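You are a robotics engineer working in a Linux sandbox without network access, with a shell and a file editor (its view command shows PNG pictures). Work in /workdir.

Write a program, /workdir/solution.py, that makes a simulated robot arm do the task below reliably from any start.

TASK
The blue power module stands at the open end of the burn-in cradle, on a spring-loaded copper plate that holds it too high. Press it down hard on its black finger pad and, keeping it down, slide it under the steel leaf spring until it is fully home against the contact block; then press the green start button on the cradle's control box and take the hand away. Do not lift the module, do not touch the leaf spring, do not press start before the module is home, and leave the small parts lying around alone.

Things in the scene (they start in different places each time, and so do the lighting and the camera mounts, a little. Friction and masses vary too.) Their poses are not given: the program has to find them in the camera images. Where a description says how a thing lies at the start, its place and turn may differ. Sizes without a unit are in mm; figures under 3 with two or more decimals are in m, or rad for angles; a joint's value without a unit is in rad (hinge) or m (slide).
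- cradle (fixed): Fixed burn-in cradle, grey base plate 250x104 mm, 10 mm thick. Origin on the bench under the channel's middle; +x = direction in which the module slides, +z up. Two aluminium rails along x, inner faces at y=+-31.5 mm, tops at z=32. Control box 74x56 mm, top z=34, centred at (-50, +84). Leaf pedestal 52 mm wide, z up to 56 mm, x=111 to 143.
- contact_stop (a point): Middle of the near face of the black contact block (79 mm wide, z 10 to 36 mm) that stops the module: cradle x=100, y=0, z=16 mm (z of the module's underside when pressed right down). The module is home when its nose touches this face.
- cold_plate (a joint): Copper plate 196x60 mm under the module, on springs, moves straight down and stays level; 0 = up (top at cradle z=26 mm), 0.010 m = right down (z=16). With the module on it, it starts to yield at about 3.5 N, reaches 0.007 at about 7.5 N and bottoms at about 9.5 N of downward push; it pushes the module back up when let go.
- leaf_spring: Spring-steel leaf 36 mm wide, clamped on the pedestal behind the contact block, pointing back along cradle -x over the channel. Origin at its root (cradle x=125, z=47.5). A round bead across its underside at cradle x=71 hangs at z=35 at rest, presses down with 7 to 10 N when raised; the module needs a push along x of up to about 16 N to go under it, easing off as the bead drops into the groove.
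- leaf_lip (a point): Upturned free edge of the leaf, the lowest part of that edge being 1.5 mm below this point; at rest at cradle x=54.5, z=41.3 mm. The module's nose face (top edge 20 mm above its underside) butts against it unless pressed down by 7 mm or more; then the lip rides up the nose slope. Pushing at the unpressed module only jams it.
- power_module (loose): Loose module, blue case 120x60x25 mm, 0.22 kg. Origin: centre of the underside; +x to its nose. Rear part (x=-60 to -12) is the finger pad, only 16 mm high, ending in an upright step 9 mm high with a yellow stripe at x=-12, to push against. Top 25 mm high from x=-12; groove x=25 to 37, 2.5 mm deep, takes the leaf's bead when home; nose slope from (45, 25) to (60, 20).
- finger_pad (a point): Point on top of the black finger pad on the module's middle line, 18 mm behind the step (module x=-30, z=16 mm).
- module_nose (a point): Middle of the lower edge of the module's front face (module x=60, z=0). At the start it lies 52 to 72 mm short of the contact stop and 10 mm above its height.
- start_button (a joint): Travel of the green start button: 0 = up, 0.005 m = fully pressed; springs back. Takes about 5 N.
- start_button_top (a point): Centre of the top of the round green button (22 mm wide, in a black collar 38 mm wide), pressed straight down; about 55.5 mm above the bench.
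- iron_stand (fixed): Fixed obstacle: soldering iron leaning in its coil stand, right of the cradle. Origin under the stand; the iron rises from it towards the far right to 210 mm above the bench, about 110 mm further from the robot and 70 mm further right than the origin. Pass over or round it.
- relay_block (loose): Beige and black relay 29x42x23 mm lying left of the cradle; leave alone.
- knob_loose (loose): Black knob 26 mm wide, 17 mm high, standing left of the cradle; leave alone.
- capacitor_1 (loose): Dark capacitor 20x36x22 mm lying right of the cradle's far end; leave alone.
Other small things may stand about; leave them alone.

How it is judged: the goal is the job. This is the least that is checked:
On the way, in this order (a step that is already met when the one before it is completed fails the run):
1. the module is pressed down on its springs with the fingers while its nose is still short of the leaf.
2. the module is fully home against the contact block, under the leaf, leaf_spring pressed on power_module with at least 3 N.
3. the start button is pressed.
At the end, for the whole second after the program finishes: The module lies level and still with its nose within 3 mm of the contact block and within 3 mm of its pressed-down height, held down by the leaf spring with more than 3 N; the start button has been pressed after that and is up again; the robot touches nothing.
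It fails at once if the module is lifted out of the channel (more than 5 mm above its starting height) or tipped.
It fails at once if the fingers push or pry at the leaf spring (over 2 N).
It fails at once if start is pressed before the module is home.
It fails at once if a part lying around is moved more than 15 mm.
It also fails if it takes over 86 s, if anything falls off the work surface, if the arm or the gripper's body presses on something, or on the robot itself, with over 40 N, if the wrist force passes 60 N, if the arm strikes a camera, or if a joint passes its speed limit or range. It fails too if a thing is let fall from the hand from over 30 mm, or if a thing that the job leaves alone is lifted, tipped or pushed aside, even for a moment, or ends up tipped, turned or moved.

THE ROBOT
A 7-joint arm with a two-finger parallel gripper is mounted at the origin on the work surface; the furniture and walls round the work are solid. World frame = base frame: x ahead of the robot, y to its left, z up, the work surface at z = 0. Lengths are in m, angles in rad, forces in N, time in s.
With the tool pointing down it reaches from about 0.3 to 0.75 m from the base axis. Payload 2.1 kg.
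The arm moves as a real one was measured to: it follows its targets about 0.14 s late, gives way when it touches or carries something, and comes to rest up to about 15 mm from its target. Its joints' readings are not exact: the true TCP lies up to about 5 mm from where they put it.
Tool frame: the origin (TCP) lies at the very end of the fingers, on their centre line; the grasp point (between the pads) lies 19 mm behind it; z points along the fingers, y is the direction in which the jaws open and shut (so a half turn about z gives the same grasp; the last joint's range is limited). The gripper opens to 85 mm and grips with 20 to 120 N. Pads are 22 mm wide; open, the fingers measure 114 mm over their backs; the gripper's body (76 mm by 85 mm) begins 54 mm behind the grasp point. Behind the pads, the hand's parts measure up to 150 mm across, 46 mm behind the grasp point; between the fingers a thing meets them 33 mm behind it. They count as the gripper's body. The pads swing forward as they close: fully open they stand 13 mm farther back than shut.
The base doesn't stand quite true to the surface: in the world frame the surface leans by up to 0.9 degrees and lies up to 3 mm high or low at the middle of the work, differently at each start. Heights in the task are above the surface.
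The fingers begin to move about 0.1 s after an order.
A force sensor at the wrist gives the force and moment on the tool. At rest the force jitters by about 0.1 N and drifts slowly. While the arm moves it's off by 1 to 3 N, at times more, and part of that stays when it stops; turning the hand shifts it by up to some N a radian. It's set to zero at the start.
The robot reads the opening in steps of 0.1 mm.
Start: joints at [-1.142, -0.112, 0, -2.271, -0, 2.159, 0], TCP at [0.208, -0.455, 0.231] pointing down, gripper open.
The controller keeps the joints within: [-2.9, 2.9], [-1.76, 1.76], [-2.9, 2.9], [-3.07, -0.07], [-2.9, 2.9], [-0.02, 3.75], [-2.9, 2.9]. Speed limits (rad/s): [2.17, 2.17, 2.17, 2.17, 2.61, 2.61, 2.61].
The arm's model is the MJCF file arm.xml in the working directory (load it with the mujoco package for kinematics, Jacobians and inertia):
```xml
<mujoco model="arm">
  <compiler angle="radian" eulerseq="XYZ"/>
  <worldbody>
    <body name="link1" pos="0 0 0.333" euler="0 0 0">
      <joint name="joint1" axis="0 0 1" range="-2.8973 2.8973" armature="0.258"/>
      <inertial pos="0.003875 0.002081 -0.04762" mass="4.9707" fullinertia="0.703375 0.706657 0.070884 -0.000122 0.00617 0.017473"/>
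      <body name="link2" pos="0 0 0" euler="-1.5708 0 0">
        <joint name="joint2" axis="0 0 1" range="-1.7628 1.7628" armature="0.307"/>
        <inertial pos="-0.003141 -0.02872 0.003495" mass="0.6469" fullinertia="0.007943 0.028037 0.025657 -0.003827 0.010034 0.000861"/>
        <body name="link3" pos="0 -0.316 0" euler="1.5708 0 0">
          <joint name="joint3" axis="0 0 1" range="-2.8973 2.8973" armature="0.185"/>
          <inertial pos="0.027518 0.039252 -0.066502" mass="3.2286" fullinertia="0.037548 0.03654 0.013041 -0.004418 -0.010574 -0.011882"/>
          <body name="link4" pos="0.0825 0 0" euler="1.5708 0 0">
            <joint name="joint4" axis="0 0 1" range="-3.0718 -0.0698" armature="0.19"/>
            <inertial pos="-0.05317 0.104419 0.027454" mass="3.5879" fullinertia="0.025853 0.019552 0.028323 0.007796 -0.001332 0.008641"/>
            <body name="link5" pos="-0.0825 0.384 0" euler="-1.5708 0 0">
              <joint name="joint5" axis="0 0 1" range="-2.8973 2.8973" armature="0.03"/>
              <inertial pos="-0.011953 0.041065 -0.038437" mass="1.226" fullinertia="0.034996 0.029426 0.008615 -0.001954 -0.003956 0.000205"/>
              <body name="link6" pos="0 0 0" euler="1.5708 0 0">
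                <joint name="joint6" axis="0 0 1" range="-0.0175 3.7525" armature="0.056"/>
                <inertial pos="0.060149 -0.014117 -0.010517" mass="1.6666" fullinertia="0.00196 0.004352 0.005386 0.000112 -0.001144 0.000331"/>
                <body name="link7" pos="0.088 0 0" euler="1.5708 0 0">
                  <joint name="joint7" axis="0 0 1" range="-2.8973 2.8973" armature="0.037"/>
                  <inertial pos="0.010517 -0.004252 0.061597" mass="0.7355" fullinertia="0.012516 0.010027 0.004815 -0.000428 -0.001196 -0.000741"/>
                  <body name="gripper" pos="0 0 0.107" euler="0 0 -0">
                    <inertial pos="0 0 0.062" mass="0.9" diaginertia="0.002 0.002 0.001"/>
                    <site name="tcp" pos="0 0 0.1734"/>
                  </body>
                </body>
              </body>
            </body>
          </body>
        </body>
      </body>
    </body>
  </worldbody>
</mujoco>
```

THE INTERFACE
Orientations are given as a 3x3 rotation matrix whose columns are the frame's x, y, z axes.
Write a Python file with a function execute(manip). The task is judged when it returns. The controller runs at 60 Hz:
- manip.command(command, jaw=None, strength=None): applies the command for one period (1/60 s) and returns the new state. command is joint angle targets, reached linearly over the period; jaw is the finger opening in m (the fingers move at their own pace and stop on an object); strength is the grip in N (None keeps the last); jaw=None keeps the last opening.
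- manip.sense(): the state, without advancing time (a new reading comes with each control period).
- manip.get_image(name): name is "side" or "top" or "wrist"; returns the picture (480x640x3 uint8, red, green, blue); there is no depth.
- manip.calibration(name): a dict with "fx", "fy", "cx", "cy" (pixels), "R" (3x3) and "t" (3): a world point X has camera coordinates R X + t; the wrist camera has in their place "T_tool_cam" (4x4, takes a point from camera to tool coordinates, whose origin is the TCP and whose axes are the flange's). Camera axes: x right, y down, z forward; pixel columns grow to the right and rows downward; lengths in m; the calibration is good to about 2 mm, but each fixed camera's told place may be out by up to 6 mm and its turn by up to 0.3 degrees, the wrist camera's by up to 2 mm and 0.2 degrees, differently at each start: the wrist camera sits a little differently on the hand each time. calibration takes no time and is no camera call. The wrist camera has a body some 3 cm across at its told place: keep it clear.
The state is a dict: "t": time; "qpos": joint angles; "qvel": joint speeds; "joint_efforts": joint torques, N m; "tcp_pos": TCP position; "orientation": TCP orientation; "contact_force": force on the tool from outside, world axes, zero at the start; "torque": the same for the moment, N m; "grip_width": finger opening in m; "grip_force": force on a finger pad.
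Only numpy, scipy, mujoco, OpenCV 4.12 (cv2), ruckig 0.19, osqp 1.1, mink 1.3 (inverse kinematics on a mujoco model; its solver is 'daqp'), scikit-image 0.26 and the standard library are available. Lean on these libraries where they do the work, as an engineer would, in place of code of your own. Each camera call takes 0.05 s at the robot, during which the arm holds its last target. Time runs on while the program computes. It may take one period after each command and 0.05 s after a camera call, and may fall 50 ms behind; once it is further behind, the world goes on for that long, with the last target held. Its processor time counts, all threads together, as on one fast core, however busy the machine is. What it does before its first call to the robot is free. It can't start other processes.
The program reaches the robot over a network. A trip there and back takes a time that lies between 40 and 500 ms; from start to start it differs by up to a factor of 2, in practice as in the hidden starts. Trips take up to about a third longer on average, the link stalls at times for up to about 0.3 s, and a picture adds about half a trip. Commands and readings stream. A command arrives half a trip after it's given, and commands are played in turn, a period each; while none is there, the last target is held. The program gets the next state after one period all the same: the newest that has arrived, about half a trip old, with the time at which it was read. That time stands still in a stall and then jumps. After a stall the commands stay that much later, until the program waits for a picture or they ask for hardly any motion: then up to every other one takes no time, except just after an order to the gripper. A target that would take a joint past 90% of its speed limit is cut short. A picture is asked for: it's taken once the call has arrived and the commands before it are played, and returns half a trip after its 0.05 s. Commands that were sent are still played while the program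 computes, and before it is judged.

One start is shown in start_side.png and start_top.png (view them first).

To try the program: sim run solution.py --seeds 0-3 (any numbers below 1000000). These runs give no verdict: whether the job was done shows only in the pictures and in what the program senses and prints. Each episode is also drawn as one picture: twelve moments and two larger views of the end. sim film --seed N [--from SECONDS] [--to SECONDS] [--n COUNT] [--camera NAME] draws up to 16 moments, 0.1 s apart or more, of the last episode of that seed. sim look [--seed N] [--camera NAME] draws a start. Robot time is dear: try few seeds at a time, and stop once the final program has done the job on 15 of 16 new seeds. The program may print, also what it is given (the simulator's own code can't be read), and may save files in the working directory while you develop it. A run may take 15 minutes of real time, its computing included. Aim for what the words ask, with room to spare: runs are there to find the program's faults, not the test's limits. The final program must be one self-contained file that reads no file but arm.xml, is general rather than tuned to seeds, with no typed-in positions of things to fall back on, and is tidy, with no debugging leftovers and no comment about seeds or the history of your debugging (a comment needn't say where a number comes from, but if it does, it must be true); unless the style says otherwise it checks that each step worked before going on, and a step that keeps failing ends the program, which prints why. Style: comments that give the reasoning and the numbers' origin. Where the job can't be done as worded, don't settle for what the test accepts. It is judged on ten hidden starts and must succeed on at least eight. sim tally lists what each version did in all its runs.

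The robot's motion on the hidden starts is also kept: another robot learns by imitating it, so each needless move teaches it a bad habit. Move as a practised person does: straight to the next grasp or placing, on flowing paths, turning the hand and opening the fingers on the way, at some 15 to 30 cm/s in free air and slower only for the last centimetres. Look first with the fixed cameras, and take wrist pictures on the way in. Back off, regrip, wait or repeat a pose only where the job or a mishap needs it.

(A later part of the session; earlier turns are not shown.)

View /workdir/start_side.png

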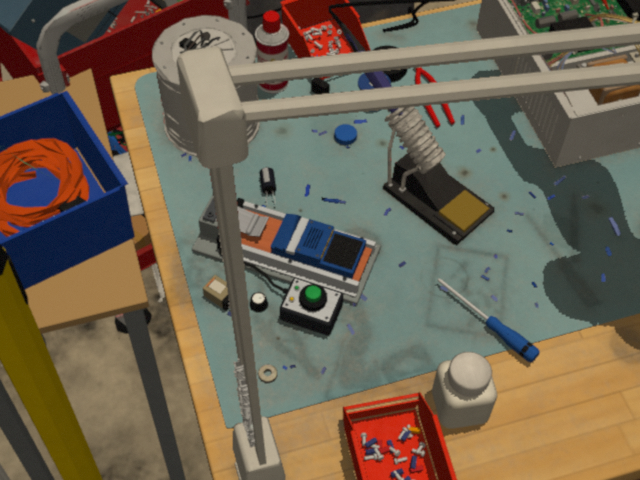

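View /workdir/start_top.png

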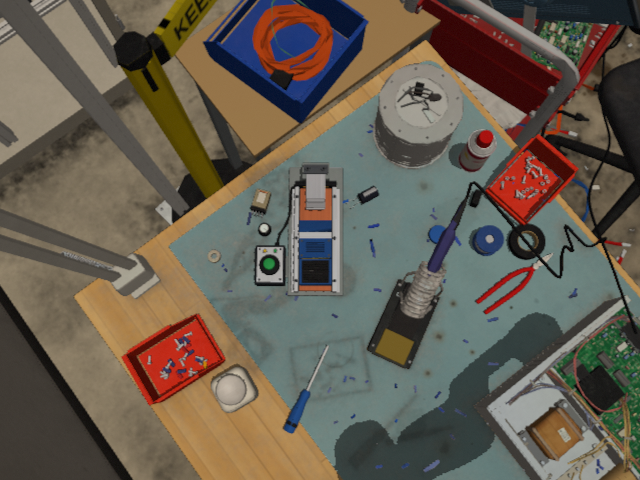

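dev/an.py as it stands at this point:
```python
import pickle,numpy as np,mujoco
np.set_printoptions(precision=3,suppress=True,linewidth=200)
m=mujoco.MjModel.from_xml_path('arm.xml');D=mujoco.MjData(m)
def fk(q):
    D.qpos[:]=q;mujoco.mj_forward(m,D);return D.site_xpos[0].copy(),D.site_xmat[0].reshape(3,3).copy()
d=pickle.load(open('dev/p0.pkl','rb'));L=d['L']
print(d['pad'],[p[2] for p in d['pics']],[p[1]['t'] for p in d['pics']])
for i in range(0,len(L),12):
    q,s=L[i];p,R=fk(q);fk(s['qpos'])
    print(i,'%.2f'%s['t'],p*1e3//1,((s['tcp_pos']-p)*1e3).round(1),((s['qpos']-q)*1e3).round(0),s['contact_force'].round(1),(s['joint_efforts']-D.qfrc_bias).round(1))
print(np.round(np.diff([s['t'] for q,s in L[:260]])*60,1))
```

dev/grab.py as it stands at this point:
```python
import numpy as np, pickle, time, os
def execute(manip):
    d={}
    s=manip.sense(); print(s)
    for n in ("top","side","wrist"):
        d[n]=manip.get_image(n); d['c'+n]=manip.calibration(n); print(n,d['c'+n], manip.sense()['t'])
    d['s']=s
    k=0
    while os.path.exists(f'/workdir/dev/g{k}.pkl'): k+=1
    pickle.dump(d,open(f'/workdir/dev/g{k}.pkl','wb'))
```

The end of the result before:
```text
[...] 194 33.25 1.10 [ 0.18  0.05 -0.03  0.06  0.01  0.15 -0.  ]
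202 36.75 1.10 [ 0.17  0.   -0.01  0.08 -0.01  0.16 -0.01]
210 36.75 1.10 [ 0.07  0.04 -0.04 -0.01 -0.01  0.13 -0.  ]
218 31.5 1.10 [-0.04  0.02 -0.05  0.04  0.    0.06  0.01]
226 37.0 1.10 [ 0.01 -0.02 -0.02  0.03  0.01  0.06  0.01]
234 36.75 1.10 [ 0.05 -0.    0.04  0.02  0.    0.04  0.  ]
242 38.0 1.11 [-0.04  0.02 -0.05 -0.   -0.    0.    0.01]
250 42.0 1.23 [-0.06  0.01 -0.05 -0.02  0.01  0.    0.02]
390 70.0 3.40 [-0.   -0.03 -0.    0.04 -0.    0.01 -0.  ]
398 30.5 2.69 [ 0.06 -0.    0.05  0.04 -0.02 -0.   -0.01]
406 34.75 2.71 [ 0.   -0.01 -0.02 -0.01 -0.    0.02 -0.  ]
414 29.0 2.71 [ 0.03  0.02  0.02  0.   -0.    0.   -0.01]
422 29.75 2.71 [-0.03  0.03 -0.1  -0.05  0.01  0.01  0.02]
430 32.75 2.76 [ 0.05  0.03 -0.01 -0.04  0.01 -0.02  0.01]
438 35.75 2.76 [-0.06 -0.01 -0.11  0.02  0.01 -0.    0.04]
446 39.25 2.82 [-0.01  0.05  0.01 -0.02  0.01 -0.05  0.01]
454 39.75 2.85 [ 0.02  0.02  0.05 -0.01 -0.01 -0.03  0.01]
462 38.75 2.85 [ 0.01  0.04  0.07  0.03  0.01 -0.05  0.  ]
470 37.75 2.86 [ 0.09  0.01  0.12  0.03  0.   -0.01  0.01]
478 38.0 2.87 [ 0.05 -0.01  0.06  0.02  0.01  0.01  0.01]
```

```bash
cd /workdir; cat > dev/rect2.py <<'E'
import cv2,numpy as np,pickle
d=pickle.load(open('dev/p0.pkl','rb'));c=d['cw']
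def cam(s):
    T=np.eye(4);T[:3,:3]=s['orientation'];T[:3,3]=s['tcp_pos'];T=np.linalg.inv(T@c['T_tool_cam']);return dict(c,R=T[:3,:3],t=T[:3,3])
def proj(P,c):
    X=P@c['R'].T+c['t']; return np.stack([c['fx']*X[...,0]/X[...,2]+c['cx'],c['fy']*X[...,1]/X[...,2]+c['cy']],-1)
a=d['a'];ex=np.array([np.cos(a),np.sin(a),0]);ey=np.array([-ex[1],ex[0],0]);o=d['pad']*[1,1,0]+.045*ex
out=[]
for k,z in ((0,42),(2,42),(3,42),(0,34),(3,34),(3,55.5)):
    im,s,_=d['pics'][k];xs=np.arange(30,-120,-.25);ys=np.arange(120,-45,-.25);X,Y=np.meshgrid(xs,ys,indexing='ij')
    uv=proj(o+(X[...,None]*ex+Y[...,None]*ey+[0,0,z+3])/1e3,cam(s)).astype('f4')
    r=cv2.remap(im,uv[...,0],uv[...,1],cv2.INTER_CUBIC)[...,::-1].copy()
    for x in range(-110,30,10):
        i=(30-x)*4;r[i,::4]=(0,0,255);cv2.putText(r,str(x),(0,i),0,.4,(0,255,255))
    for y in range(-40,120,10):
        i=(120-y)*4;r[::4,i]=(0,0,255);cv2.putText(r,str(y),(i,12),0,.4,(0,255,255))
    out.append(r)
cv2.imwrite('dev/m.png',np.vstack([np.hstack(out[:3]),np.hstack(out[3:])]))
E
python dev/rect2.py
```

View /workdir/dev/m.png

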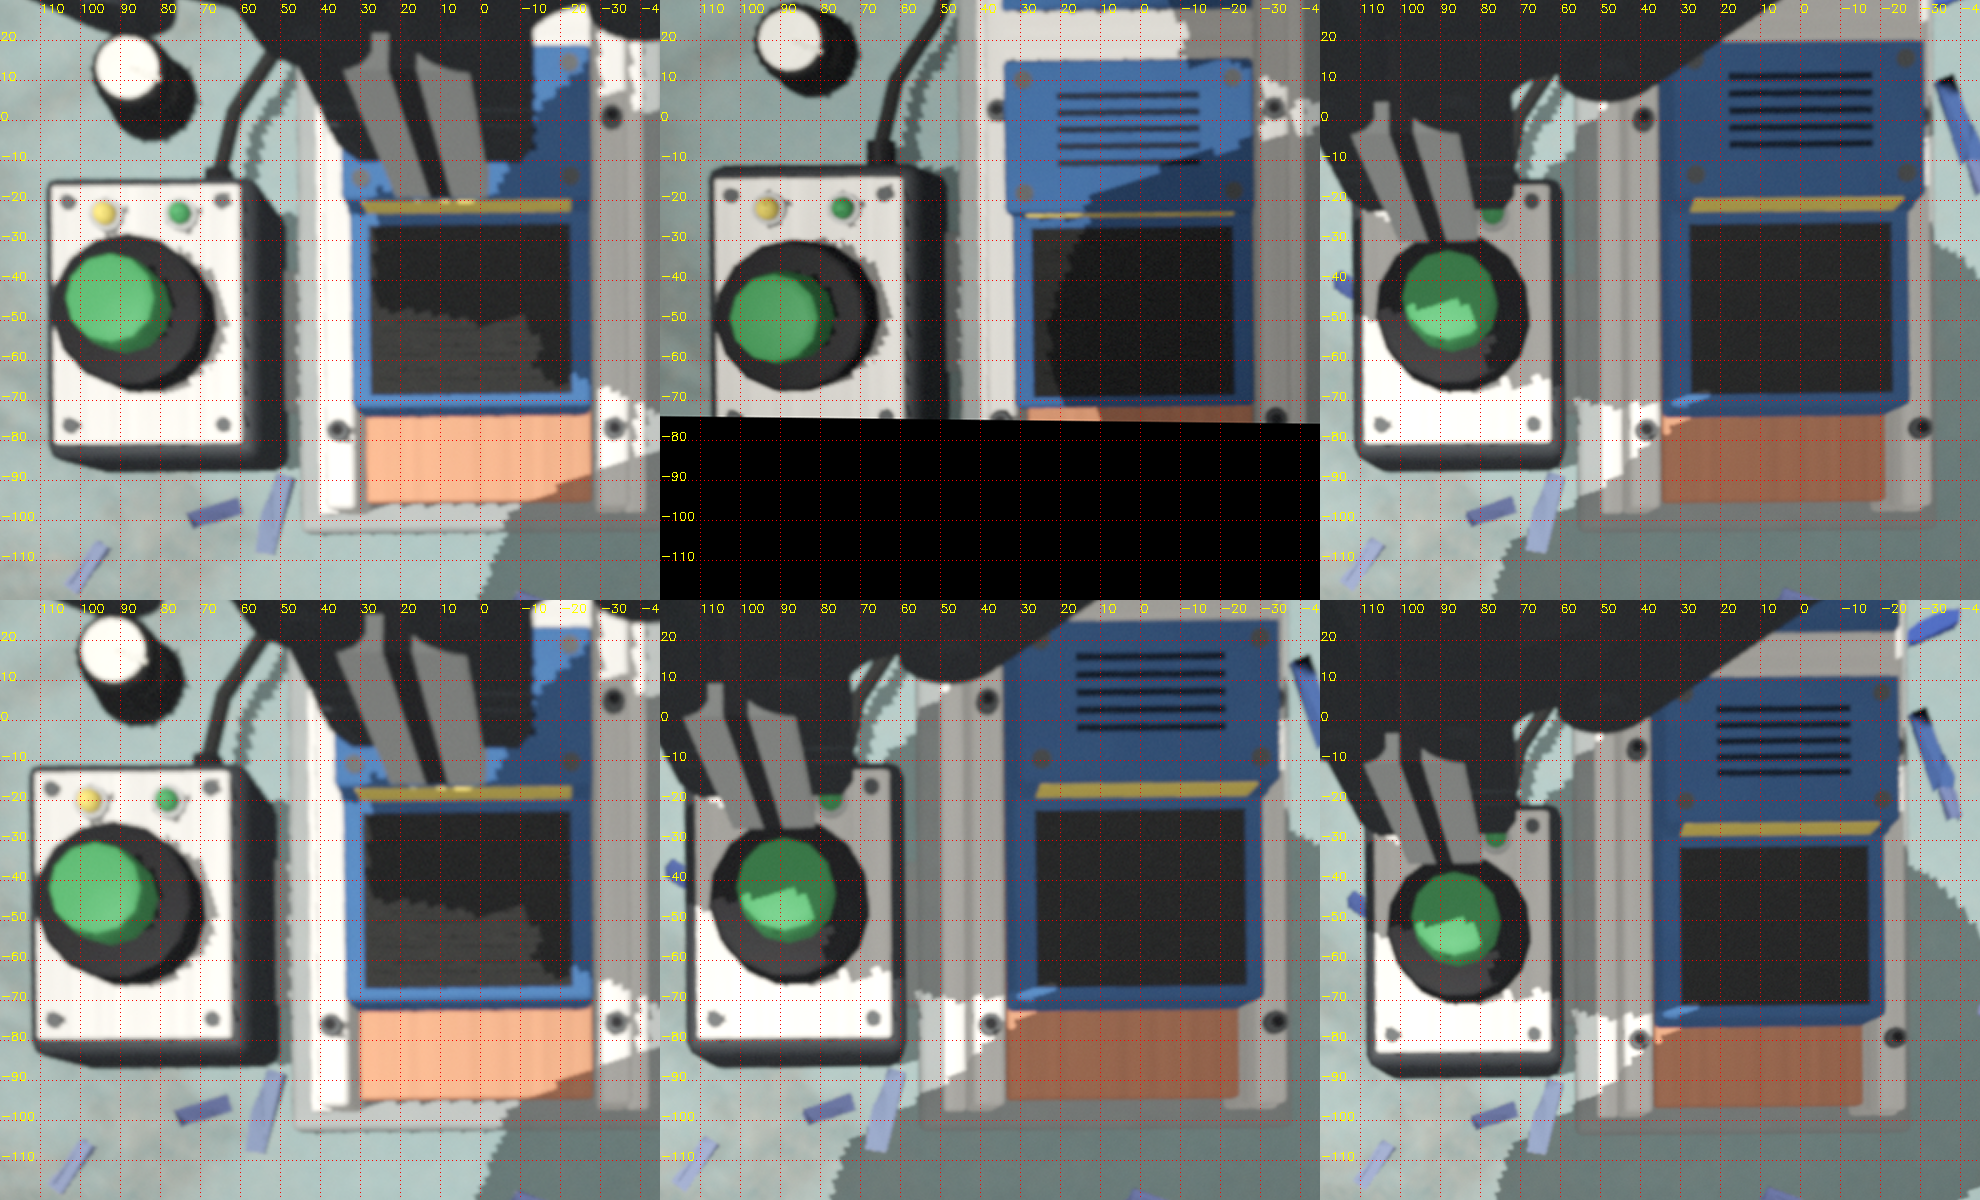

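```bash
cd /workdir; cat > solution.py <<'E'
"""Seat the power module in the burn-in cradle and press start.

The shut fingers serve as one fingertip. The top camera finds the cradle, a wrist
picture on the way in sharpens that, and the fingertip presses the module down and
slides it home. A wrist picture on the way to the button checks the module.

The link is too slow for force feedback, but the arm is a soft spring (about
0.7 N/mm), so pushes are fed forward as offsets of the target and checked by the
force sensor. Units are m, rad, N and s.
"""
from dataclasses import dataclass

import cv2
import mink
import mujoco
import numpy as np
import ruckig
from scipy.interpolate import BPoly
from scipy.ndimage import gaussian_filter1d, map_coordinates
from scipy.optimize import least_squares
from scipy.spatial.transform import Rotation

DT = 1 / 60
UP = np.array([0.0, 0.0, 1.0])

# Geometry from the task sheet, in the cradle's frame or (x only) the module's.
PLATE_TOP = 0.026
PLATE_TRAVEL = 0.010
PAD_HEIGHT = 0.016
PAD_POINT = -0.030
STEP = -0.012
HOME = 0.040                      # module origin with its nose on the block (100 - 60 mm)
START_SLIDES = (-0.032, -0.012)   # module origin with its nose 72 to 52 mm short
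BOX = np.array([-0.050, 0.084, 0.034])
BUTTON_RADIUS = 0.011
BUTTON_TRAVEL = 0.005
FINGER_HALF_WIDTH = 0.011
# Geometry measured in wrist pictures.
BUTTON = np.array([-0.054, 0.084, 0.0555])
BOX_FACE = (0.034, 0.025)         # half sizes of the box's white face
PAD_REAR, PAD_FRONT, PAD_SIDE = -0.057, -0.015, 0.025
PLATE_REAR = -0.098

# Arm model, matched to logged joint efforts: a spring and damper at each joint plus one
# on the flange's pose, dry friction, and a steady torque error in the working posture.
JOINT_STIFFNESS = np.diag([40, 30, 50, 25, 35, 25, 10])
JOINT_DAMPING = np.diag([4, 6, 5, 5, 3, 2, 1])
FLANGE_STIFFNESS = np.diag([400, 400, 400, 15, 15, 15])
FLANGE_DAMPING = np.diag([37, 37, 37, 2, 2, 2])
FRICTION = np.array([0.78, 1.37, 0.5, 0.85, 0.2, 0.5, 0.39])
TORQUE_BIAS = np.array([0.15, -1.15, -0.1, 0.55, 0.0, 0.07, 0.07])

FREE_SPEED = 0.28
TOUCH_SPEED = 0.04
SLIDE_SPEED = 0.06
CRUISE_HEIGHT = 0.26              # 50 mm over the soldering iron
LOOK_HEIGHT = 0.10                # above the pad: both pad and box are in the wrist view
BUTTON_HOVER = 0.035

PRESS_FORCE = 17.0                # the plate bottoms at 9.5 N; joint friction may eat 4 N
PRESSED_FORCE = 11.0
DRAG_FORCE = 7.0
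SEAT_FORCE = 26.0                 # well over the 16 N that the leaf takes
SEATED_FORCE = 18.0
BUTTON_FORCE = 11.0               # twice what the button takes
BUTTON_PRESSED_FORCE = 7.5
ATTEMPTS = 3


class StepFailed(Exception):
    """A step of the job could not be done."""


# ---------------------------------------------------------------- vision

@dataclass
class Scene:
    """Pose of the cradle, and the module's x in it."""
    origin: np.ndarray
    yaw: float
    slide: float

    @property
    def axes(self):
        return Rotation.from_rotvec(self.yaw * UP).as_matrix()

    def world(self, points):
        return np.asarray(points) @ self.axes.T + self.origin

    def local(self, points):
        return (points - self.origin) @ self.axes


class View:
    """A picture with its camera's pose, split into the colours that mark the parts."""

    def __init__(self, manip, name):
        image = manip.get_image(name)
        cal = manip.calibration(name)
        if name == "wrist":
            state = manip.sense()
            mount = np.asarray(cal["T_tool_cam"])
            self.R = (state["orientation"] @ mount[:3, :3]).T
            self.centre = state["tcp_pos"] + state["orientation"] @ mount[:3, 3]
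        else:
            self.R = np.asarray(cal["R"])
            self.centre = -self.R.T @ cal["t"]
        self.focal = np.array([cal["fx"], cal["fy"]])
        self.principal = np.array([cal["cx"], cal["cy"]])
        # Colour ratios hold in shadow; the 30 keeps noise in black areas from counting.
        r, g, b = cv2.split(image.astype(np.float32))
        total = r + g + b + 30
        self.blue = np.clip((b - r) / total / 0.25, 0, 1)
        self.green = np.clip((g - np.maximum(r, b)) / total / 0.2, 0, 1)
        self.copper = np.clip((r - b) / total / 0.2, 0, 1)
        self.light = total / 795
        self.dark = np.clip((100 - np.maximum(np.maximum(r, g), b)) / 50, 0, 1)

    def project(self, points):
        cam = (points - self.centre) @ self.R.T
        return cam[..., :2] / cam[..., 2:] * self.focal + self.principal

    def point_at_height(self, pixel, z):
        ray = np.append((pixel - self.principal) / self.focal, 1) @ self.R
        return self.centre + ray * (z - self.centre[2]) / ray[2]

    def sample(self, colour, pixels, outside=0.0):
        return map_coordinates(getattr(self, colour), [pixels[..., 1], pixels[..., 0]],
                               order=1, cval=outside)


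def patch(xs, ys, z):
    return np.array([[x, y, z] for x in xs for y in ys])


def button_candidates(view, bench_z):
    """World positions of the green blobs that are about as big as the button."""
    _, _, stats, centroids = cv2.connectedComponentsWithStats((view.green > 0.5).astype(np.uint8))
    for area, pixel in zip(stats[1:, cv2.CC_STAT_AREA], centroids[1:]):
        point = view.point_at_height(pixel, bench_z + BUTTON[2])
        radius = view.focal[0] * BUTTON_RADIUS / (view.R[2] @ (point - view.centre))
        if 0.5 < area / (np.pi * radius ** 2) < 2:
            yield point


def find_scene(view, yaws, slides, bench_z=0.0, sink=0.0):
    """Turn the cradle about each likely button and keep the pose whose colours fit best."""
    floor = PLATE_TOP - sink
    across = np.linspace(-0.02, 0.02, 4)
    marks = [
        ("dark", patch(np.linspace(PAD_REAR + 0.002, PAD_FRONT - 0.002, 5), across,
                       floor + PAD_HEIGHT)),
        ("blue", patch([PAD_REAR - 0.0015], across, floor + PAD_HEIGHT)),
        ("blue", patch(np.linspace(PAD_REAR, PAD_FRONT, 4), [-0.0275, 0.0275],
                       floor + PAD_HEIGHT)),
        ("blue", patch([-0.008, 0.005, 0.022], [-0.025, 0.025], floor + 0.025)),
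    ]
    turns = Rotation.from_rotvec(np.outer(yaws, UP)).as_matrix()
    best_score, best = 0.0, None
    for button in button_candidates(view, bench_z):
        score = 0.0
        for colour, points in marks:
            local = points + np.outer(slides, [1, 0, 0])[:, None] - BUTTON
            pixels = view.project(np.einsum("aij,spj->aspi", turns, local) + button)
            score = score + view.sample(colour, pixels).mean(axis=2) / len(marks)
        a, s = np.unravel_index(score.argmax(), score.shape)
        if score[a, s] > best_score:
            best_score = score[a, s]
            best = Scene(button - turns[a] @ BUTTON, yaws[a], slides[s])
    view.score = best_score
    return best if best_score > 0.5 else None


def model_edges(sink):
    """Outlines to fit: (colour, on the module, points, direction in which the colour rises)."""
    def line(start, end, rising):
        points = np.linspace(start, end, 18)[1:-1]
        return points, np.broadcast_to(np.append(rising, 0.0), points.shape)

    floor = PLATE_TOP - sink
    z = floor + PAD_HEIGHT
    hx, hy = BOX_FACE
    edges = [("blue", True, *line([PAD_REAR, -PAD_SIDE, z], [PAD_REAR, PAD_SIDE, z], [-1, 0])),
             ("copper", False, *line([PLATE_REAR, -0.022, floor], [PLATE_REAR, 0.022, floor],
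                                     [1, 0]))]
    for s in (-1, 1):
        edges += [
            ("blue", True, *line([PAD_REAR, s * PAD_SIDE, z], [PAD_FRONT, s * PAD_SIDE, z], [0, s])),
            ("light", False, *line(BOX + [s * hx, -hy, 0], BOX + [s * hx, hy, 0], [-s, 0])),
            ("light", False, *line(BOX + [-hx, s * hy, 0], BOX + [hx, s * hy, 0], [0, -s])),
        ]
    return edges


def refine_scene(view, scene, sink=0.0):
    """Fit the outlines to a wrist picture; None if too few of them are found."""
    edges = model_edges(sink)
    colours = np.concatenate([[colour] * len(p) for colour, _, p, _ in edges])
    on_module = np.concatenate([[moves] * len(p) for _, moves, p, _ in edges])
    points = np.vstack([edge[2] for edge in edges])
    rising = np.vstack([edge[3] for edge in edges])

    def pixels(x, local):
        """x: cradle origin and yaw, then the module's slide, side play and turn."""
        local = local.copy()
        local[on_module] = Scene(np.array([x[4], x[5], 0]), x[6], 0).world(local[on_module])
        return view.project(Scene(x[:3], x[3], 0).world(local))

    x = np.array([*scene.origin, scene.yaw, scene.slide, 0, 0])
    for reach in (14, 6, 3):
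        guess = pixels(x, points)
        normals = pixels(x, points + 0.001 * rising) - guess
        normals /= np.linalg.norm(normals, axis=1, keepdims=True)
        offsets = np.arange(-reach - 2, reach + 2.1, 0.25)
        scans = guess[:, None] + offsets[:, None] * normals[:, None]
        profiles = np.empty(scans.shape[:2])
        for colour in set(colours):
            profiles[colours == colour] = view.sample(colour, scans[colours == colour], np.nan)
        slopes = 4 * np.nan_to_num(gaussian_filter1d(profiles, 3, order=1, mode="nearest"))
        found = slopes.max(axis=1) > 0.06
        seen = guess + offsets[slopes.argmax(axis=1), None] * normals

        def misfit(x):
            return np.sum((pixels(x, points) - seen) * normals, axis=1)

        # The rails leave the module 1.5 mm of play each side, or 0.025 rad of turn.
        x = least_squares(lambda x: np.append(misfit(x)[found], [x[5] / 0.0005, x[6] / 0.01]),
                          x, loss="cauchy", f_scale=reach / 4, x_scale=0.001, max_nfev=15).x
    fits = found & (np.abs(misfit(x)) < 1.5)
    view.dbg = (x, pixels(x, points), seen, fits, misfit(x), found)
    if min(fits[on_module].mean(), fits[~on_module].mean()) < 0.5:
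        return None
    return Scene(x[:3], x[3], x[4])


def look_from_afar(manip):
    slides = np.arange(START_SLIDES[0] - 0.004, START_SLIDES[1] + 0.005, 0.002)
    for name in ("top", "side", "top"):
        scene = find_scene(View(manip, name), np.radians(np.arange(-180, 180, 1.5)), slides)
        if scene:
            return scene
    raise StepFailed("the fixed cameras do not show the cradle with the module in it")


def look_closely(manip, scene, sinks):
    """Measure the scene in a wrist picture, for whichever plate position fits first."""
    yaws = scene.yaw + np.radians(np.arange(-6, 6.1, 1))
    slides = np.arange(START_SLIDES[0] - 0.01, HOME + 0.01, 0.001)
    for _ in range(ATTEMPTS):
        view = View(manip, "wrist")
        for sink in sinks:
            rough = find_scene(view, yaws, slides, scene.origin[2], sink)
            fine = rough and refine_scene(view, rough, sink)
            if fine:
                return fine
    raise StepFailed("the wrist camera does not show the module and the control box")


# ---------------------------------------------------------------- motion

def ramp(u):
    u = np.clip(u, 0, 1)
    return u * u * (3 - 2 * u)


def timed_distances(legs):
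    """Distance along a path at each period; legs are (end distance, top speed, end speed)."""
    planner, request = ruckig.Ruckig(1), ruckig.InputParameter(1)
    request.max_acceleration, request.max_jerk = [0.8], [5.0]
    distances, t = [], DT
    for end, top_speed, end_speed in legs:
        request.target_position, request.target_velocity = [end], [end_speed]
        request.max_velocity = [top_speed]
        leg = ruckig.Trajectory(1)
        planner.calculate(request, leg)
        while t < leg.duration:
            distances.append(leg.at_time(t)[0][0])
            t += DT
        t -= leg.duration
        request.current_position, request.current_velocity = [end], [end_speed]
    return np.array(distances + [legs[-1][0]])


class Arm:
    """Leads the downward-pointing fingertip along paths while it pushes with a set force."""

    def __init__(self, manip):
        self.manip = manip
        self.model = mujoco.MjModel.from_xml_path("arm.xml")
        self.data = mujoco.MjData(self.model)
        self.config = mink.Configuration(self.model)
        self.tip_task = mink.FrameTask("tcp", "site", position_cost=1.0, orientation_cost=1.0)
        # The spare freedom keeps joint 3 at zero, and so the elbow up.
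        self.elbow_task = mink.PostureTask(self.model, cost=0.05 * np.eye(7)[2])
        self.elbow_task.set_target(np.zeros(7))
        self.state = manip.sense()
        self.config.update(self.state["qpos"])
        self.position = np.array(self.state["tcp_pos"])
        self.yaw = np.arctan2(self.state["orientation"][1, 0], self.state["orientation"][0, 0])
        self.push = np.zeros(3)
        self.speed = np.zeros(7)
        self.force_zero = np.zeros(3)
        self._solve()

    def _solve(self):
        turn = mink.SO3.from_z_radians(self.yaw) @ mink.SO3.from_x_radians(np.pi)
        self.tip_task.set_target(mink.SE3.from_rotation_and_translation(turn, self.position))
        for _ in range(2):
            step = mink.solve_ik(self.config, [self.tip_task, self.elbow_task], 1.0, "daqp", 1e-6)
            self.config.integrate_inplace(step, 1.0)
        return self.config.q

    def _jacobian(self, point):
        jac = np.zeros((6, 7))
        mujoco.mj_jac(self.model, self.data, jac[:3], jac[3:], point, self.model.body("gripper").id)
        return jac

    def step(self):
        """One period: offset the target by the stretch that gives the torque needed."""
        before = self.config.q
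        q = self._solve()
        speed = (q - before) / DT
        acceleration, self.speed = (speed - self.speed) / DT, speed
        self.data.qpos[:] = q
        mujoco.mj_forward(self.model, self.data)
        flange = self._jacobian(self.data.body("gripper").xpos)
        tip = self._jacobian(self.data.site("tcp").xpos)
        torque = np.zeros(7)
        mujoco.mj_mulM(self.model, self.data, torque, acceleration)
        torque += (JOINT_DAMPING + flange.T @ FLANGE_DAMPING @ flange) @ speed
        torque += FRICTION * np.tanh(speed / 0.015) + tip[:3].T @ self.push
        torque += TORQUE_BIAS * ramp(self.state["t"] / 2)
        stiffness = JOINT_STIFFNESS + flange.T @ FLANGE_STIFFNESS @ flange
        self.state = self.manip.command(q + np.linalg.solve(stiffness, torque), jaw=0.0)

    def move(self, controls, speed=FREE_SPEED, yaw=None, slow_last=0.0, push=None):
        """Follow the Bezier curve from here through the control points.

        The last `slow_last` metres are run at touching speed; `push` gives the
        force to apply as a function of the distance still to go.
        """
        curve = BPoly(np.array([self.position, *controls])[:, None], [0, 1])
        u = np.linspace(0, 1, 400)
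        along = np.append(0, np.cumsum(np.linalg.norm(np.diff(curve(u), axis=0), axis=1)))
        length = along[-1]
        legs = [(length, speed, 0.0)]
        if slow_last:
            legs = [(length - slow_last, speed, TOUCH_SPEED), (length, TOUCH_SPEED, 0.0)]
        distances = timed_distances(legs)
        start_yaw = self.yaw
        for distance, position in zip(distances, curve(np.interp(distances, along, u))):
            self.position = position
            if yaw is not None:
                self.yaw = start_yaw + (yaw - start_yaw) * ramp(distance / length)
            if push:
                self.push = push(length - distance)
            self.step()
        self.step()

    def change_push(self, push, duration, position=None):
        """Blend to another push, and optionally to another planned position."""
        start, origin = self.push, self.position
        for u in ramp(np.linspace(0, 1, round(duration / DT) + 1)[1:]):
            self.push = start + u * (push - start)
            if position is not None:
                self.position = origin + u * (position - origin)
            self.step()

    def wait_for(self, condition, timeout=1.6):
        """Hold until the readings meet the condition; they can be a second behind."""
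        for _ in range(round(timeout / DT)):
            if condition():
                return True
            self.step()
        return False

    def zero_force(self):
        self.state = self.manip.sense()
        self.force_zero = np.array(self.state["contact_force"])

    @property
    def applied(self):
        """Measured force of the fingers on what they touch."""
        return self.force_zero - self.state["contact_force"]

    @property
    def tip(self):
        return np.array(self.state["tcp_pos"])


# ---------------------------------------------------------------- the job

def pad_point(scene):
    return scene.world([scene.slide + PAD_POINT, 0, PLATE_TOP + PAD_HEIGHT])


def approach(arm, scene):
    """Cross the bench above the soldering iron and sink only when over the cradle."""
    goal = pad_point(scene) + LOOK_HEIGHT * UP
    above = np.append(goal[:2], CRUISE_HEIGHT)
    midway = np.append((arm.position[:2] + goal[:2]) / 2, CRUISE_HEIGHT)
    arm.move([midway, 0.2 * midway + 0.8 * above, above, goal], yaw=scene.yaw)


def press_on(arm, top, travel, force, yaw):
    """Come straight down on a sprung surface, building up the push as it yields."""
    height = arm.position[2] - top[2]
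    arm.move([top + 0.6 * height * UP, top + 0.3 * height * UP, top - travel * UP],
             yaw=yaw, slow_last=travel + 0.008,
             push=lambda left: -force * UP * ramp(1 - left / travel))


def press_module(arm, scene):
    top = pad_point(scene)
    press_on(arm, top, PLATE_TRAVEL, PRESS_FORCE, scene.yaw)
    return arm.wait_for(lambda: -arm.applied[2] > PRESSED_FORCE
                        and arm.tip[2] < top[2] - PLATE_TRAVEL / 2)


def slide_module(arm, scene):
    forward = scene.axes[:, 0]
    end = scene.world([HOME + STEP - FINGER_HALF_WIDTH, 0, PLATE_TOP - PLATE_TRAVEL + PAD_HEIGHT])
    length, down = np.linalg.norm(end - arm.position), arm.push

    def push(left):
        return down + forward * (DRAG_FORCE * ramp((length - left) / 0.01)
                                 + (SEAT_FORCE - DRAG_FORCE) * ramp(1 - left / 0.04))

    arm.move([end], speed=SLIDE_SPEED, push=push)
    return arm.wait_for(lambda: arm.applied @ forward > SEATED_FORCE
                        and (end - arm.tip) @ forward < 0.005
                        and np.abs(arm.state["qvel"]).max() < 0.02)


def lift_to_button(arm, scene):
    """Let go of the step first, so that rising fingers cannot lift the module by it."""
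    down = arm.push[2] * UP
    arm.change_push(down / 2, 0.3, arm.tip)
    start = arm.position
    goal = scene.world(BUTTON) + BUTTON_HOVER * UP
    above = np.append(start[:2], goal[2])
    arm.move([start + 0.03 * UP - 0.004 * scene.axes[:, 0], above + 0.02 * UP,
              goal + 0.015 * UP, goal],
             push=lambda left: down / 2 * ramp(1 - (arm.position[2] - start[2]) / 0.003))


def press_button(arm, scene):
    top = scene.world(BUTTON)
    press_on(arm, top, BUTTON_TRAVEL, BUTTON_FORCE, scene.yaw)
    pressed = arm.wait_for(lambda: -arm.applied[2] > BUTTON_PRESSED_FORCE)
    start, down = arm.position, arm.push
    arm.move([top + 0.08 * UP],
             push=lambda left: down * ramp(1 - (arm.position[2] - start[2]) / BUTTON_TRAVEL))
    return pressed


def execute(manip):
    arm = Arm(manip)
    try:
        scene = look_from_afar(manip)
        approach(arm, scene)
        scene = look_closely(manip, scene, [0.0])
        arm.zero_force()
        print(press_module(arm, scene), slide_module(arm, scene))
        lift_to_button(arm, scene)
        scene = look_closely(manip, scene, [0.009])
        print(scene)
        arm.zero_force()
        if abs(scene.slide - HOME) < 0.004:
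            print(press_button(arm, scene))
    except StepFailed as failure:
        print("Stopped:", failure)
E
cat > dev/vt.py <<'E'
import sys,pickle,time,cv2,numpy as np
sys.path.insert(0,'/workdir');import solution as S
np.set_printoptions(precision=1,suppress=True,linewidth=200)
class M:
    def __init__(s,im,cal,st=None):s.a=im,cal,st
    def get_image(s,n):return s.a[0]
    def calibration(s,n):return s.a[1]
    def sense(s):return s.a[2]
def draw(im,v):
    im=cv2.resize(im[...,::-1],None,fx=1.5,fy=1.5);x,p,seen,fits,mis,found=v.dbg
    for a,f in zip(p,fits):cv2.circle(im,tuple(((a+.5)*1.5-.5).round().astype(int).tolist()),1,(0,255,0) if f else (0,0,255),-1)
    return im
if __name__=='__main__':
  d=pickle.load(open('dev/p0.pkl','rb'))
  t=time.time();sc=S.look_from_afar(M(d['top'],d['ctop']));print(time.time()-t,sc.origin*1e3,sc.yaw,sc.slide)
  for k in (0,1):
    g=pickle.load(open(f'dev/g{k}.pkl','rb'))
    for n in ('top','side'):
        v=S.View(M(g[n],g['c'+n]),n);s=S.find_scene(v,np.radians(np.arange(-180,180,1.5)),np.arange(-.036,-.007,.002));print(n,v.score,s.origin*1e3,s.yaw,s.slide,len(list(S.button_candidates(v,0))))
  out=[]
  for im,st,_ in d['pics'][:4]:
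    t=time.time();v=S.View(M(im,d['cw'],st),'wrist');r=S.find_scene(v,sc.yaw+np.radians(np.arange(-6,6.1)),np.arange(-.042,.05,.001));f=S.refine_scene(v,r)
    print(time.time()-t,v.score,r.origin*1e3,r.yaw,r.slide,bool(f),v.dbg[0]*1e3)
    print('   ',[round(float(np.median(m[k])),2) if k.any() else None for m,k in zip(v.dbg[4].reshape(-1,16),v.dbg[5].reshape(-1,16))]);out.append(draw(im,v))
  cv2.imwrite('dev/m.png',np.vstack([np.hstack(out[:2]),np.hstack(out[2:])]))
E
python dev/vt.py
```

View /workdir/dev/m.png

```text
0.2709670066833496 [525.5  79.3   0. ] -0.34033920413889424 -0.013999999999999985
top 0.96628445 [525.5  79.3   0. ] -0.34033920413889424 -0.013999999999999978 3
side 0.97145915 [527.3  91.4   0. ] -0.23561944901923448 -0.021999999999999985 5
top 0.9385285 [476.1 155.4   0. ] 0.1308996938995747 -0.023999999999999987 4
side 0.88123745 [481.2 150.2   0. ] 0.15707963267948966 -0.02599999999999999 4
0.1074371337890625 0.82990193 [526.7  82.1  -0. ] -0.3228859116189509 -0.013999999999999978 True [ 529.5   85.1   -0.1 -296.4  -14.6   -0.9   15.2]
    [0.02, 0.23, 0.01, -0.28, -0.35, 0.0, -0.0, -0.67]
0.11556315422058105 0.82097244 [529.8  83.4  -0. ] -0.28797932657906433 -0.01699999999999998 True [ 529.1   85.5    1.4 -295.7  -14.7   -0.7   17.5]
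    [-0.03, 0.13, -0.22, -0.58, -0.37, -0.2, -0.16, -0.72]
0.12804269790649414 0.96776706 [526.4  81.3  -0. ] -0.3228859116189509 -0.013999999999999978 True [ 528.9   85.5   -1.  -285.5  -15.7   -1.5    6.2]
    [0.03, None, -0.4, None, -0.47, -0.22, 0.01, -0.67]
0.13668107986450195 0.950947 [533.7  84.5  -0. ] -0.25307274153917775 -0.019999999999999983 True [ 529.1   83.9    1.4 -297.2  -14.8   -0.5   16.2]
    [-0.01, 0.24, -0.19, -0.2, -0.69, -0.2, 0.09, -0.79]
```

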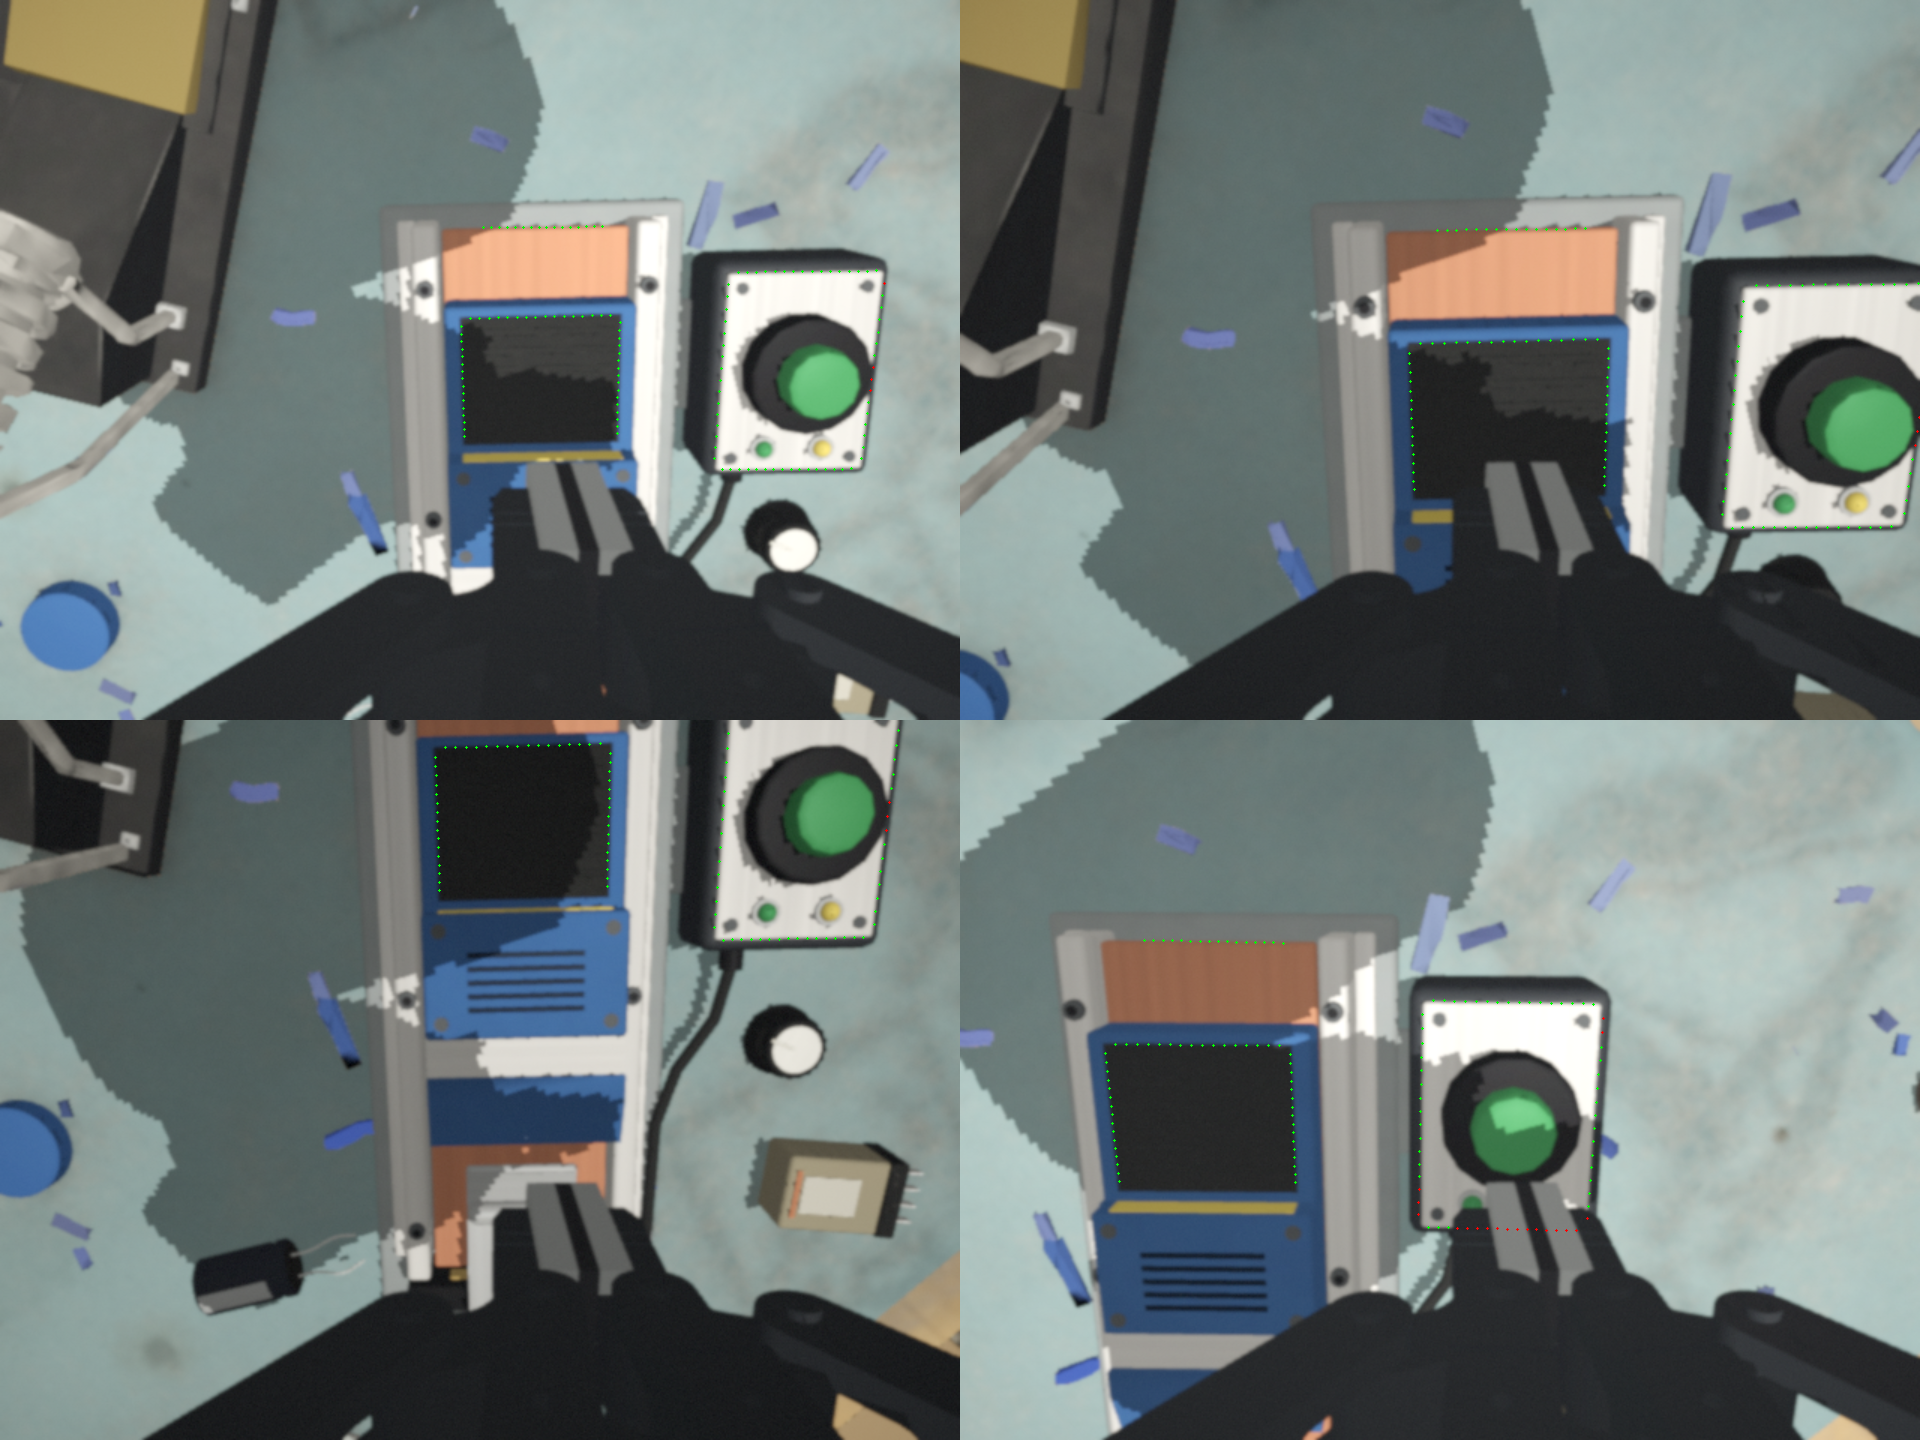

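```bash
cd /workdir; python - <<'E'
import re
s=open('solution.py').read()
s=s.replace('''            local = points + np.outer(slides, [1, 0, 0])[:, None] - BUTTON
            pixels = view.project(np.einsum("aij,spj->aspi", turns, local) + button)
            score = score + view.sample(colour, pixels).mean(axis=2) / len(marks)
        a, s = np.unravel_index(score.argmax(), score.shape)
''','''            local = points + np.outer(slides, [1, 0, 0])[:, None] - BUTTON
            pixels = view.project(local.reshape(-1, 3) @ turns.transpose(0, 2, 1) + button)
            shown = view.sample(colour, pixels).reshape(len(yaws), len(slides), -1)
            score = score + shown.mean(axis=2) / len(marks)
        # Smoothing picks the middle of a flat peak.
        a, s = np.unravel_index(gaussian_filter(score, 1).argmax(), score.shape)
''')
s=s.replace('''        return map_coordinates(getattr(self, colour), [pixels[..., 1], pixels[..., 0]],
                               order=1, cval=outside)''','''        return cv2.remap(getattr(self, colour), pixels.astype(np.float32), None,
                         cv2.INTER_LINEAR, borderValue=outside)''')
s=s.replace("gaussian_filter1d, map_coordinates","gaussian_filter, gaussian_filter1d")
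s=s.replace("np.radians(np.arange(-180, 180, 1.5))","np.radians(np.arange(-180, 180, 2))").replace("HOME + 0.01, 0.001)","HOME + 0.01, 0.002)")
s=s.replace('''    for button in button_candidates(view, bench_z):
        score = 0.0
''','''    for button in button_candidates(view, bench_z):
        score = 0.0
''')
open('solution.py','w').write(s)
E
python dev/vt.py
cat > dev/btn.py <<'E'
from vt import *
d=pickle.load(open('dev/p0.pkl','rb'));sc=S.look_from_afar(M(d['top'],d['ctop']))
for im,st,_ in d['pics'][:4]:
    m=M(im,d['cw'],st);f=S.look_closely(m,sc,[0]);v=S.View(m,'wrist')
    cs,_=cv2.findContours((v.green>.5).astype('u1'),cv2.RETR_EXTERNAL,cv2.CHAIN_APPROX_NONE);c=max(cs,key=len)[:,0]
    P=f.local(np.array([v.point_at_height(p,f.origin[2]+.0555) for p in c]))[:,:2];aw=P.mean(0)-f.local(v.centre)[:2];aw/=np.linalg.norm(aw)
    P=P[((P-P.mean(0))@aw>.001)&(c[:,0]<638)]
    print(S.least_squares(lambda x:np.linalg.norm(P-x[:2],axis=1)-x[2],[*P.mean(0),.011]).x*1e3)
E
python dev/btn.py
cat > dev/mk.py <<'E'
s=open('/workdir/solution.py').read()
s+='''

_execute=execute
def execute(manip):
    import pickle,os,time
    L=[];P=[];A=[];E=[]
    class W:
        def __getattr__(s,k):return getattr(manip,k)
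        def command(s,q,**k):
            st=manip.command(q,**k);a=A[0];L.append((q,st,a.position.copy(),a.push.copy(),a.force_zero.copy(),a.config.q));return st
        def get_image(s,n):
            im=manip.get_image(n);P.append((n,im,manip.calibration(n),manip.sense(),len(L)));return im
    i0=Arm.__init__
    def init(s,m):A.append(s);i0(s,m)
    Arm.__init__=init
    G=globals()
    for n in ('look_from_afar','approach','look_closely','press_module','slide_module','lift_to_button','press_button'):
        def wrap(f,n=n):
            def g(*a,**k):
                r=f(*a,**k);E.append((n,len(L),manip.sense()['t'],(r.origin,r.yaw,r.slide) if isinstance(r,Scene) else r));return r
            return g
        G[n]=wrap(G[n])
    #HOOK
    try:_execute(W())
    finally:
        k=0
        while os.path.exists(f'/workdir/dev/r{k}.pkl'):k+=1
        pickle.dump(dict(L=L,P=P,E=E),open(f'/workdir/dev/r{k}.pkl','wb'));print('log',k)
'''
open('/workdir/dev/logged.py','w').write(s)
E
cat > dev/show.py <<'E'
import sys,pickle,numpy as np
sys.path.insert(0,'/workdir');import solution as S
np.set_printoptions(precision=1,suppress=True,linewidth=200,floatmode='fixed',sign=' ')
d=pickle.load(open(f'dev/r{sys.argv[1]}.pkl','rb'));st=int(sys.argv[2]) if len(sys.argv)>2 else 8
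for e in d['E']:print(e[:3],(e[3][0]*1e3,round(e[3][1],3),round(e[3][2]*1e3,1)) if isinstance(e[3],tuple) else e[3])
sc=S.Scene(*[e[3] for e in d['E'] if e[0]=='look_closely'][0])
for i in range(0,len(d['L']),st):
    q,s,p,f,z,qd=d['L'][i];R=sc.axes.T@s['orientation']
    print(i,'%.2f'%s['t'],sc.local(p)*1e3,f@sc.axes,'|',sc.local(s['tcp_pos'])*1e3,(z-s['contact_force'])@sc.axes,np.degrees([R[0,2],R[1,2],R[1,0]]),'%.1f'%(s['grip_width']*1e3))
E
```

```text
0.1284623146057129 [528.  80.   0.] -0.3141592653589793 -0.015999999999999986
top 0.9654831 [525.5  79.3   0. ] -0.34033920413889424 -0.013999999999999978 3
side 0.9667223 [524.8  90.6   0. ] -0.2617993877991494 -0.019999999999999983 5
top 0.93798536 [476.1 155.4   0. ] 0.1308996938995747 -0.023999999999999987 4
side 0.7612038 [488.6 157.6   0. ] 0.2617993877991494 -0.036 4
0.09185528755187988 0.80408764 [537.5  85.5   0. ] -0.20943951023931953 -0.022999999999999986 True [ 529.5   85.1   -0.2 -296.6  -14.6   -0.9   16.3]
    [-0.02, 0.19, -0.01, -0.28, -0.42, -0.01, 0.01, -0.6]
0.11009049415588379 0.80351484 [537.2  85.9   0. ] -0.20943951023931953 -0.022999999999999986 True [ 529.1   85.5    1.4 -296.   -14.7   -0.7   17.6]
    [-0.01, 0.13, -0.17, -0.67, -0.34, -0.2, -0.24, -0.68]
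0.13280820846557617 0.97198266 [527.3  81.5  -0. ] -0.3141592653589793 -0.014999999999999979 True [ 528.9   85.5   -1.  -284.9  -15.8   -1.5    5.4]
    [-0.0, None, -0.41, None, -0.31, -0.23, -0.05, -0.62]
0.08662962913513184 0.93403673 [537.8  86.    0. ] -0.20943951023931953 -0.022999999999999986 True [ 529.1   83.9    1.3 -297.2  -14.8   -0.5   15.9]
    [0.05, 0.23, -0.23, -0.24, -0.77, -0.2, -0.1, -0.8]
[-52.3  83.5  10.8]
[-52.4  83.2  10.7]
[-52.1  83.3  10.7]
[-52.9  83.6  10.9]
```

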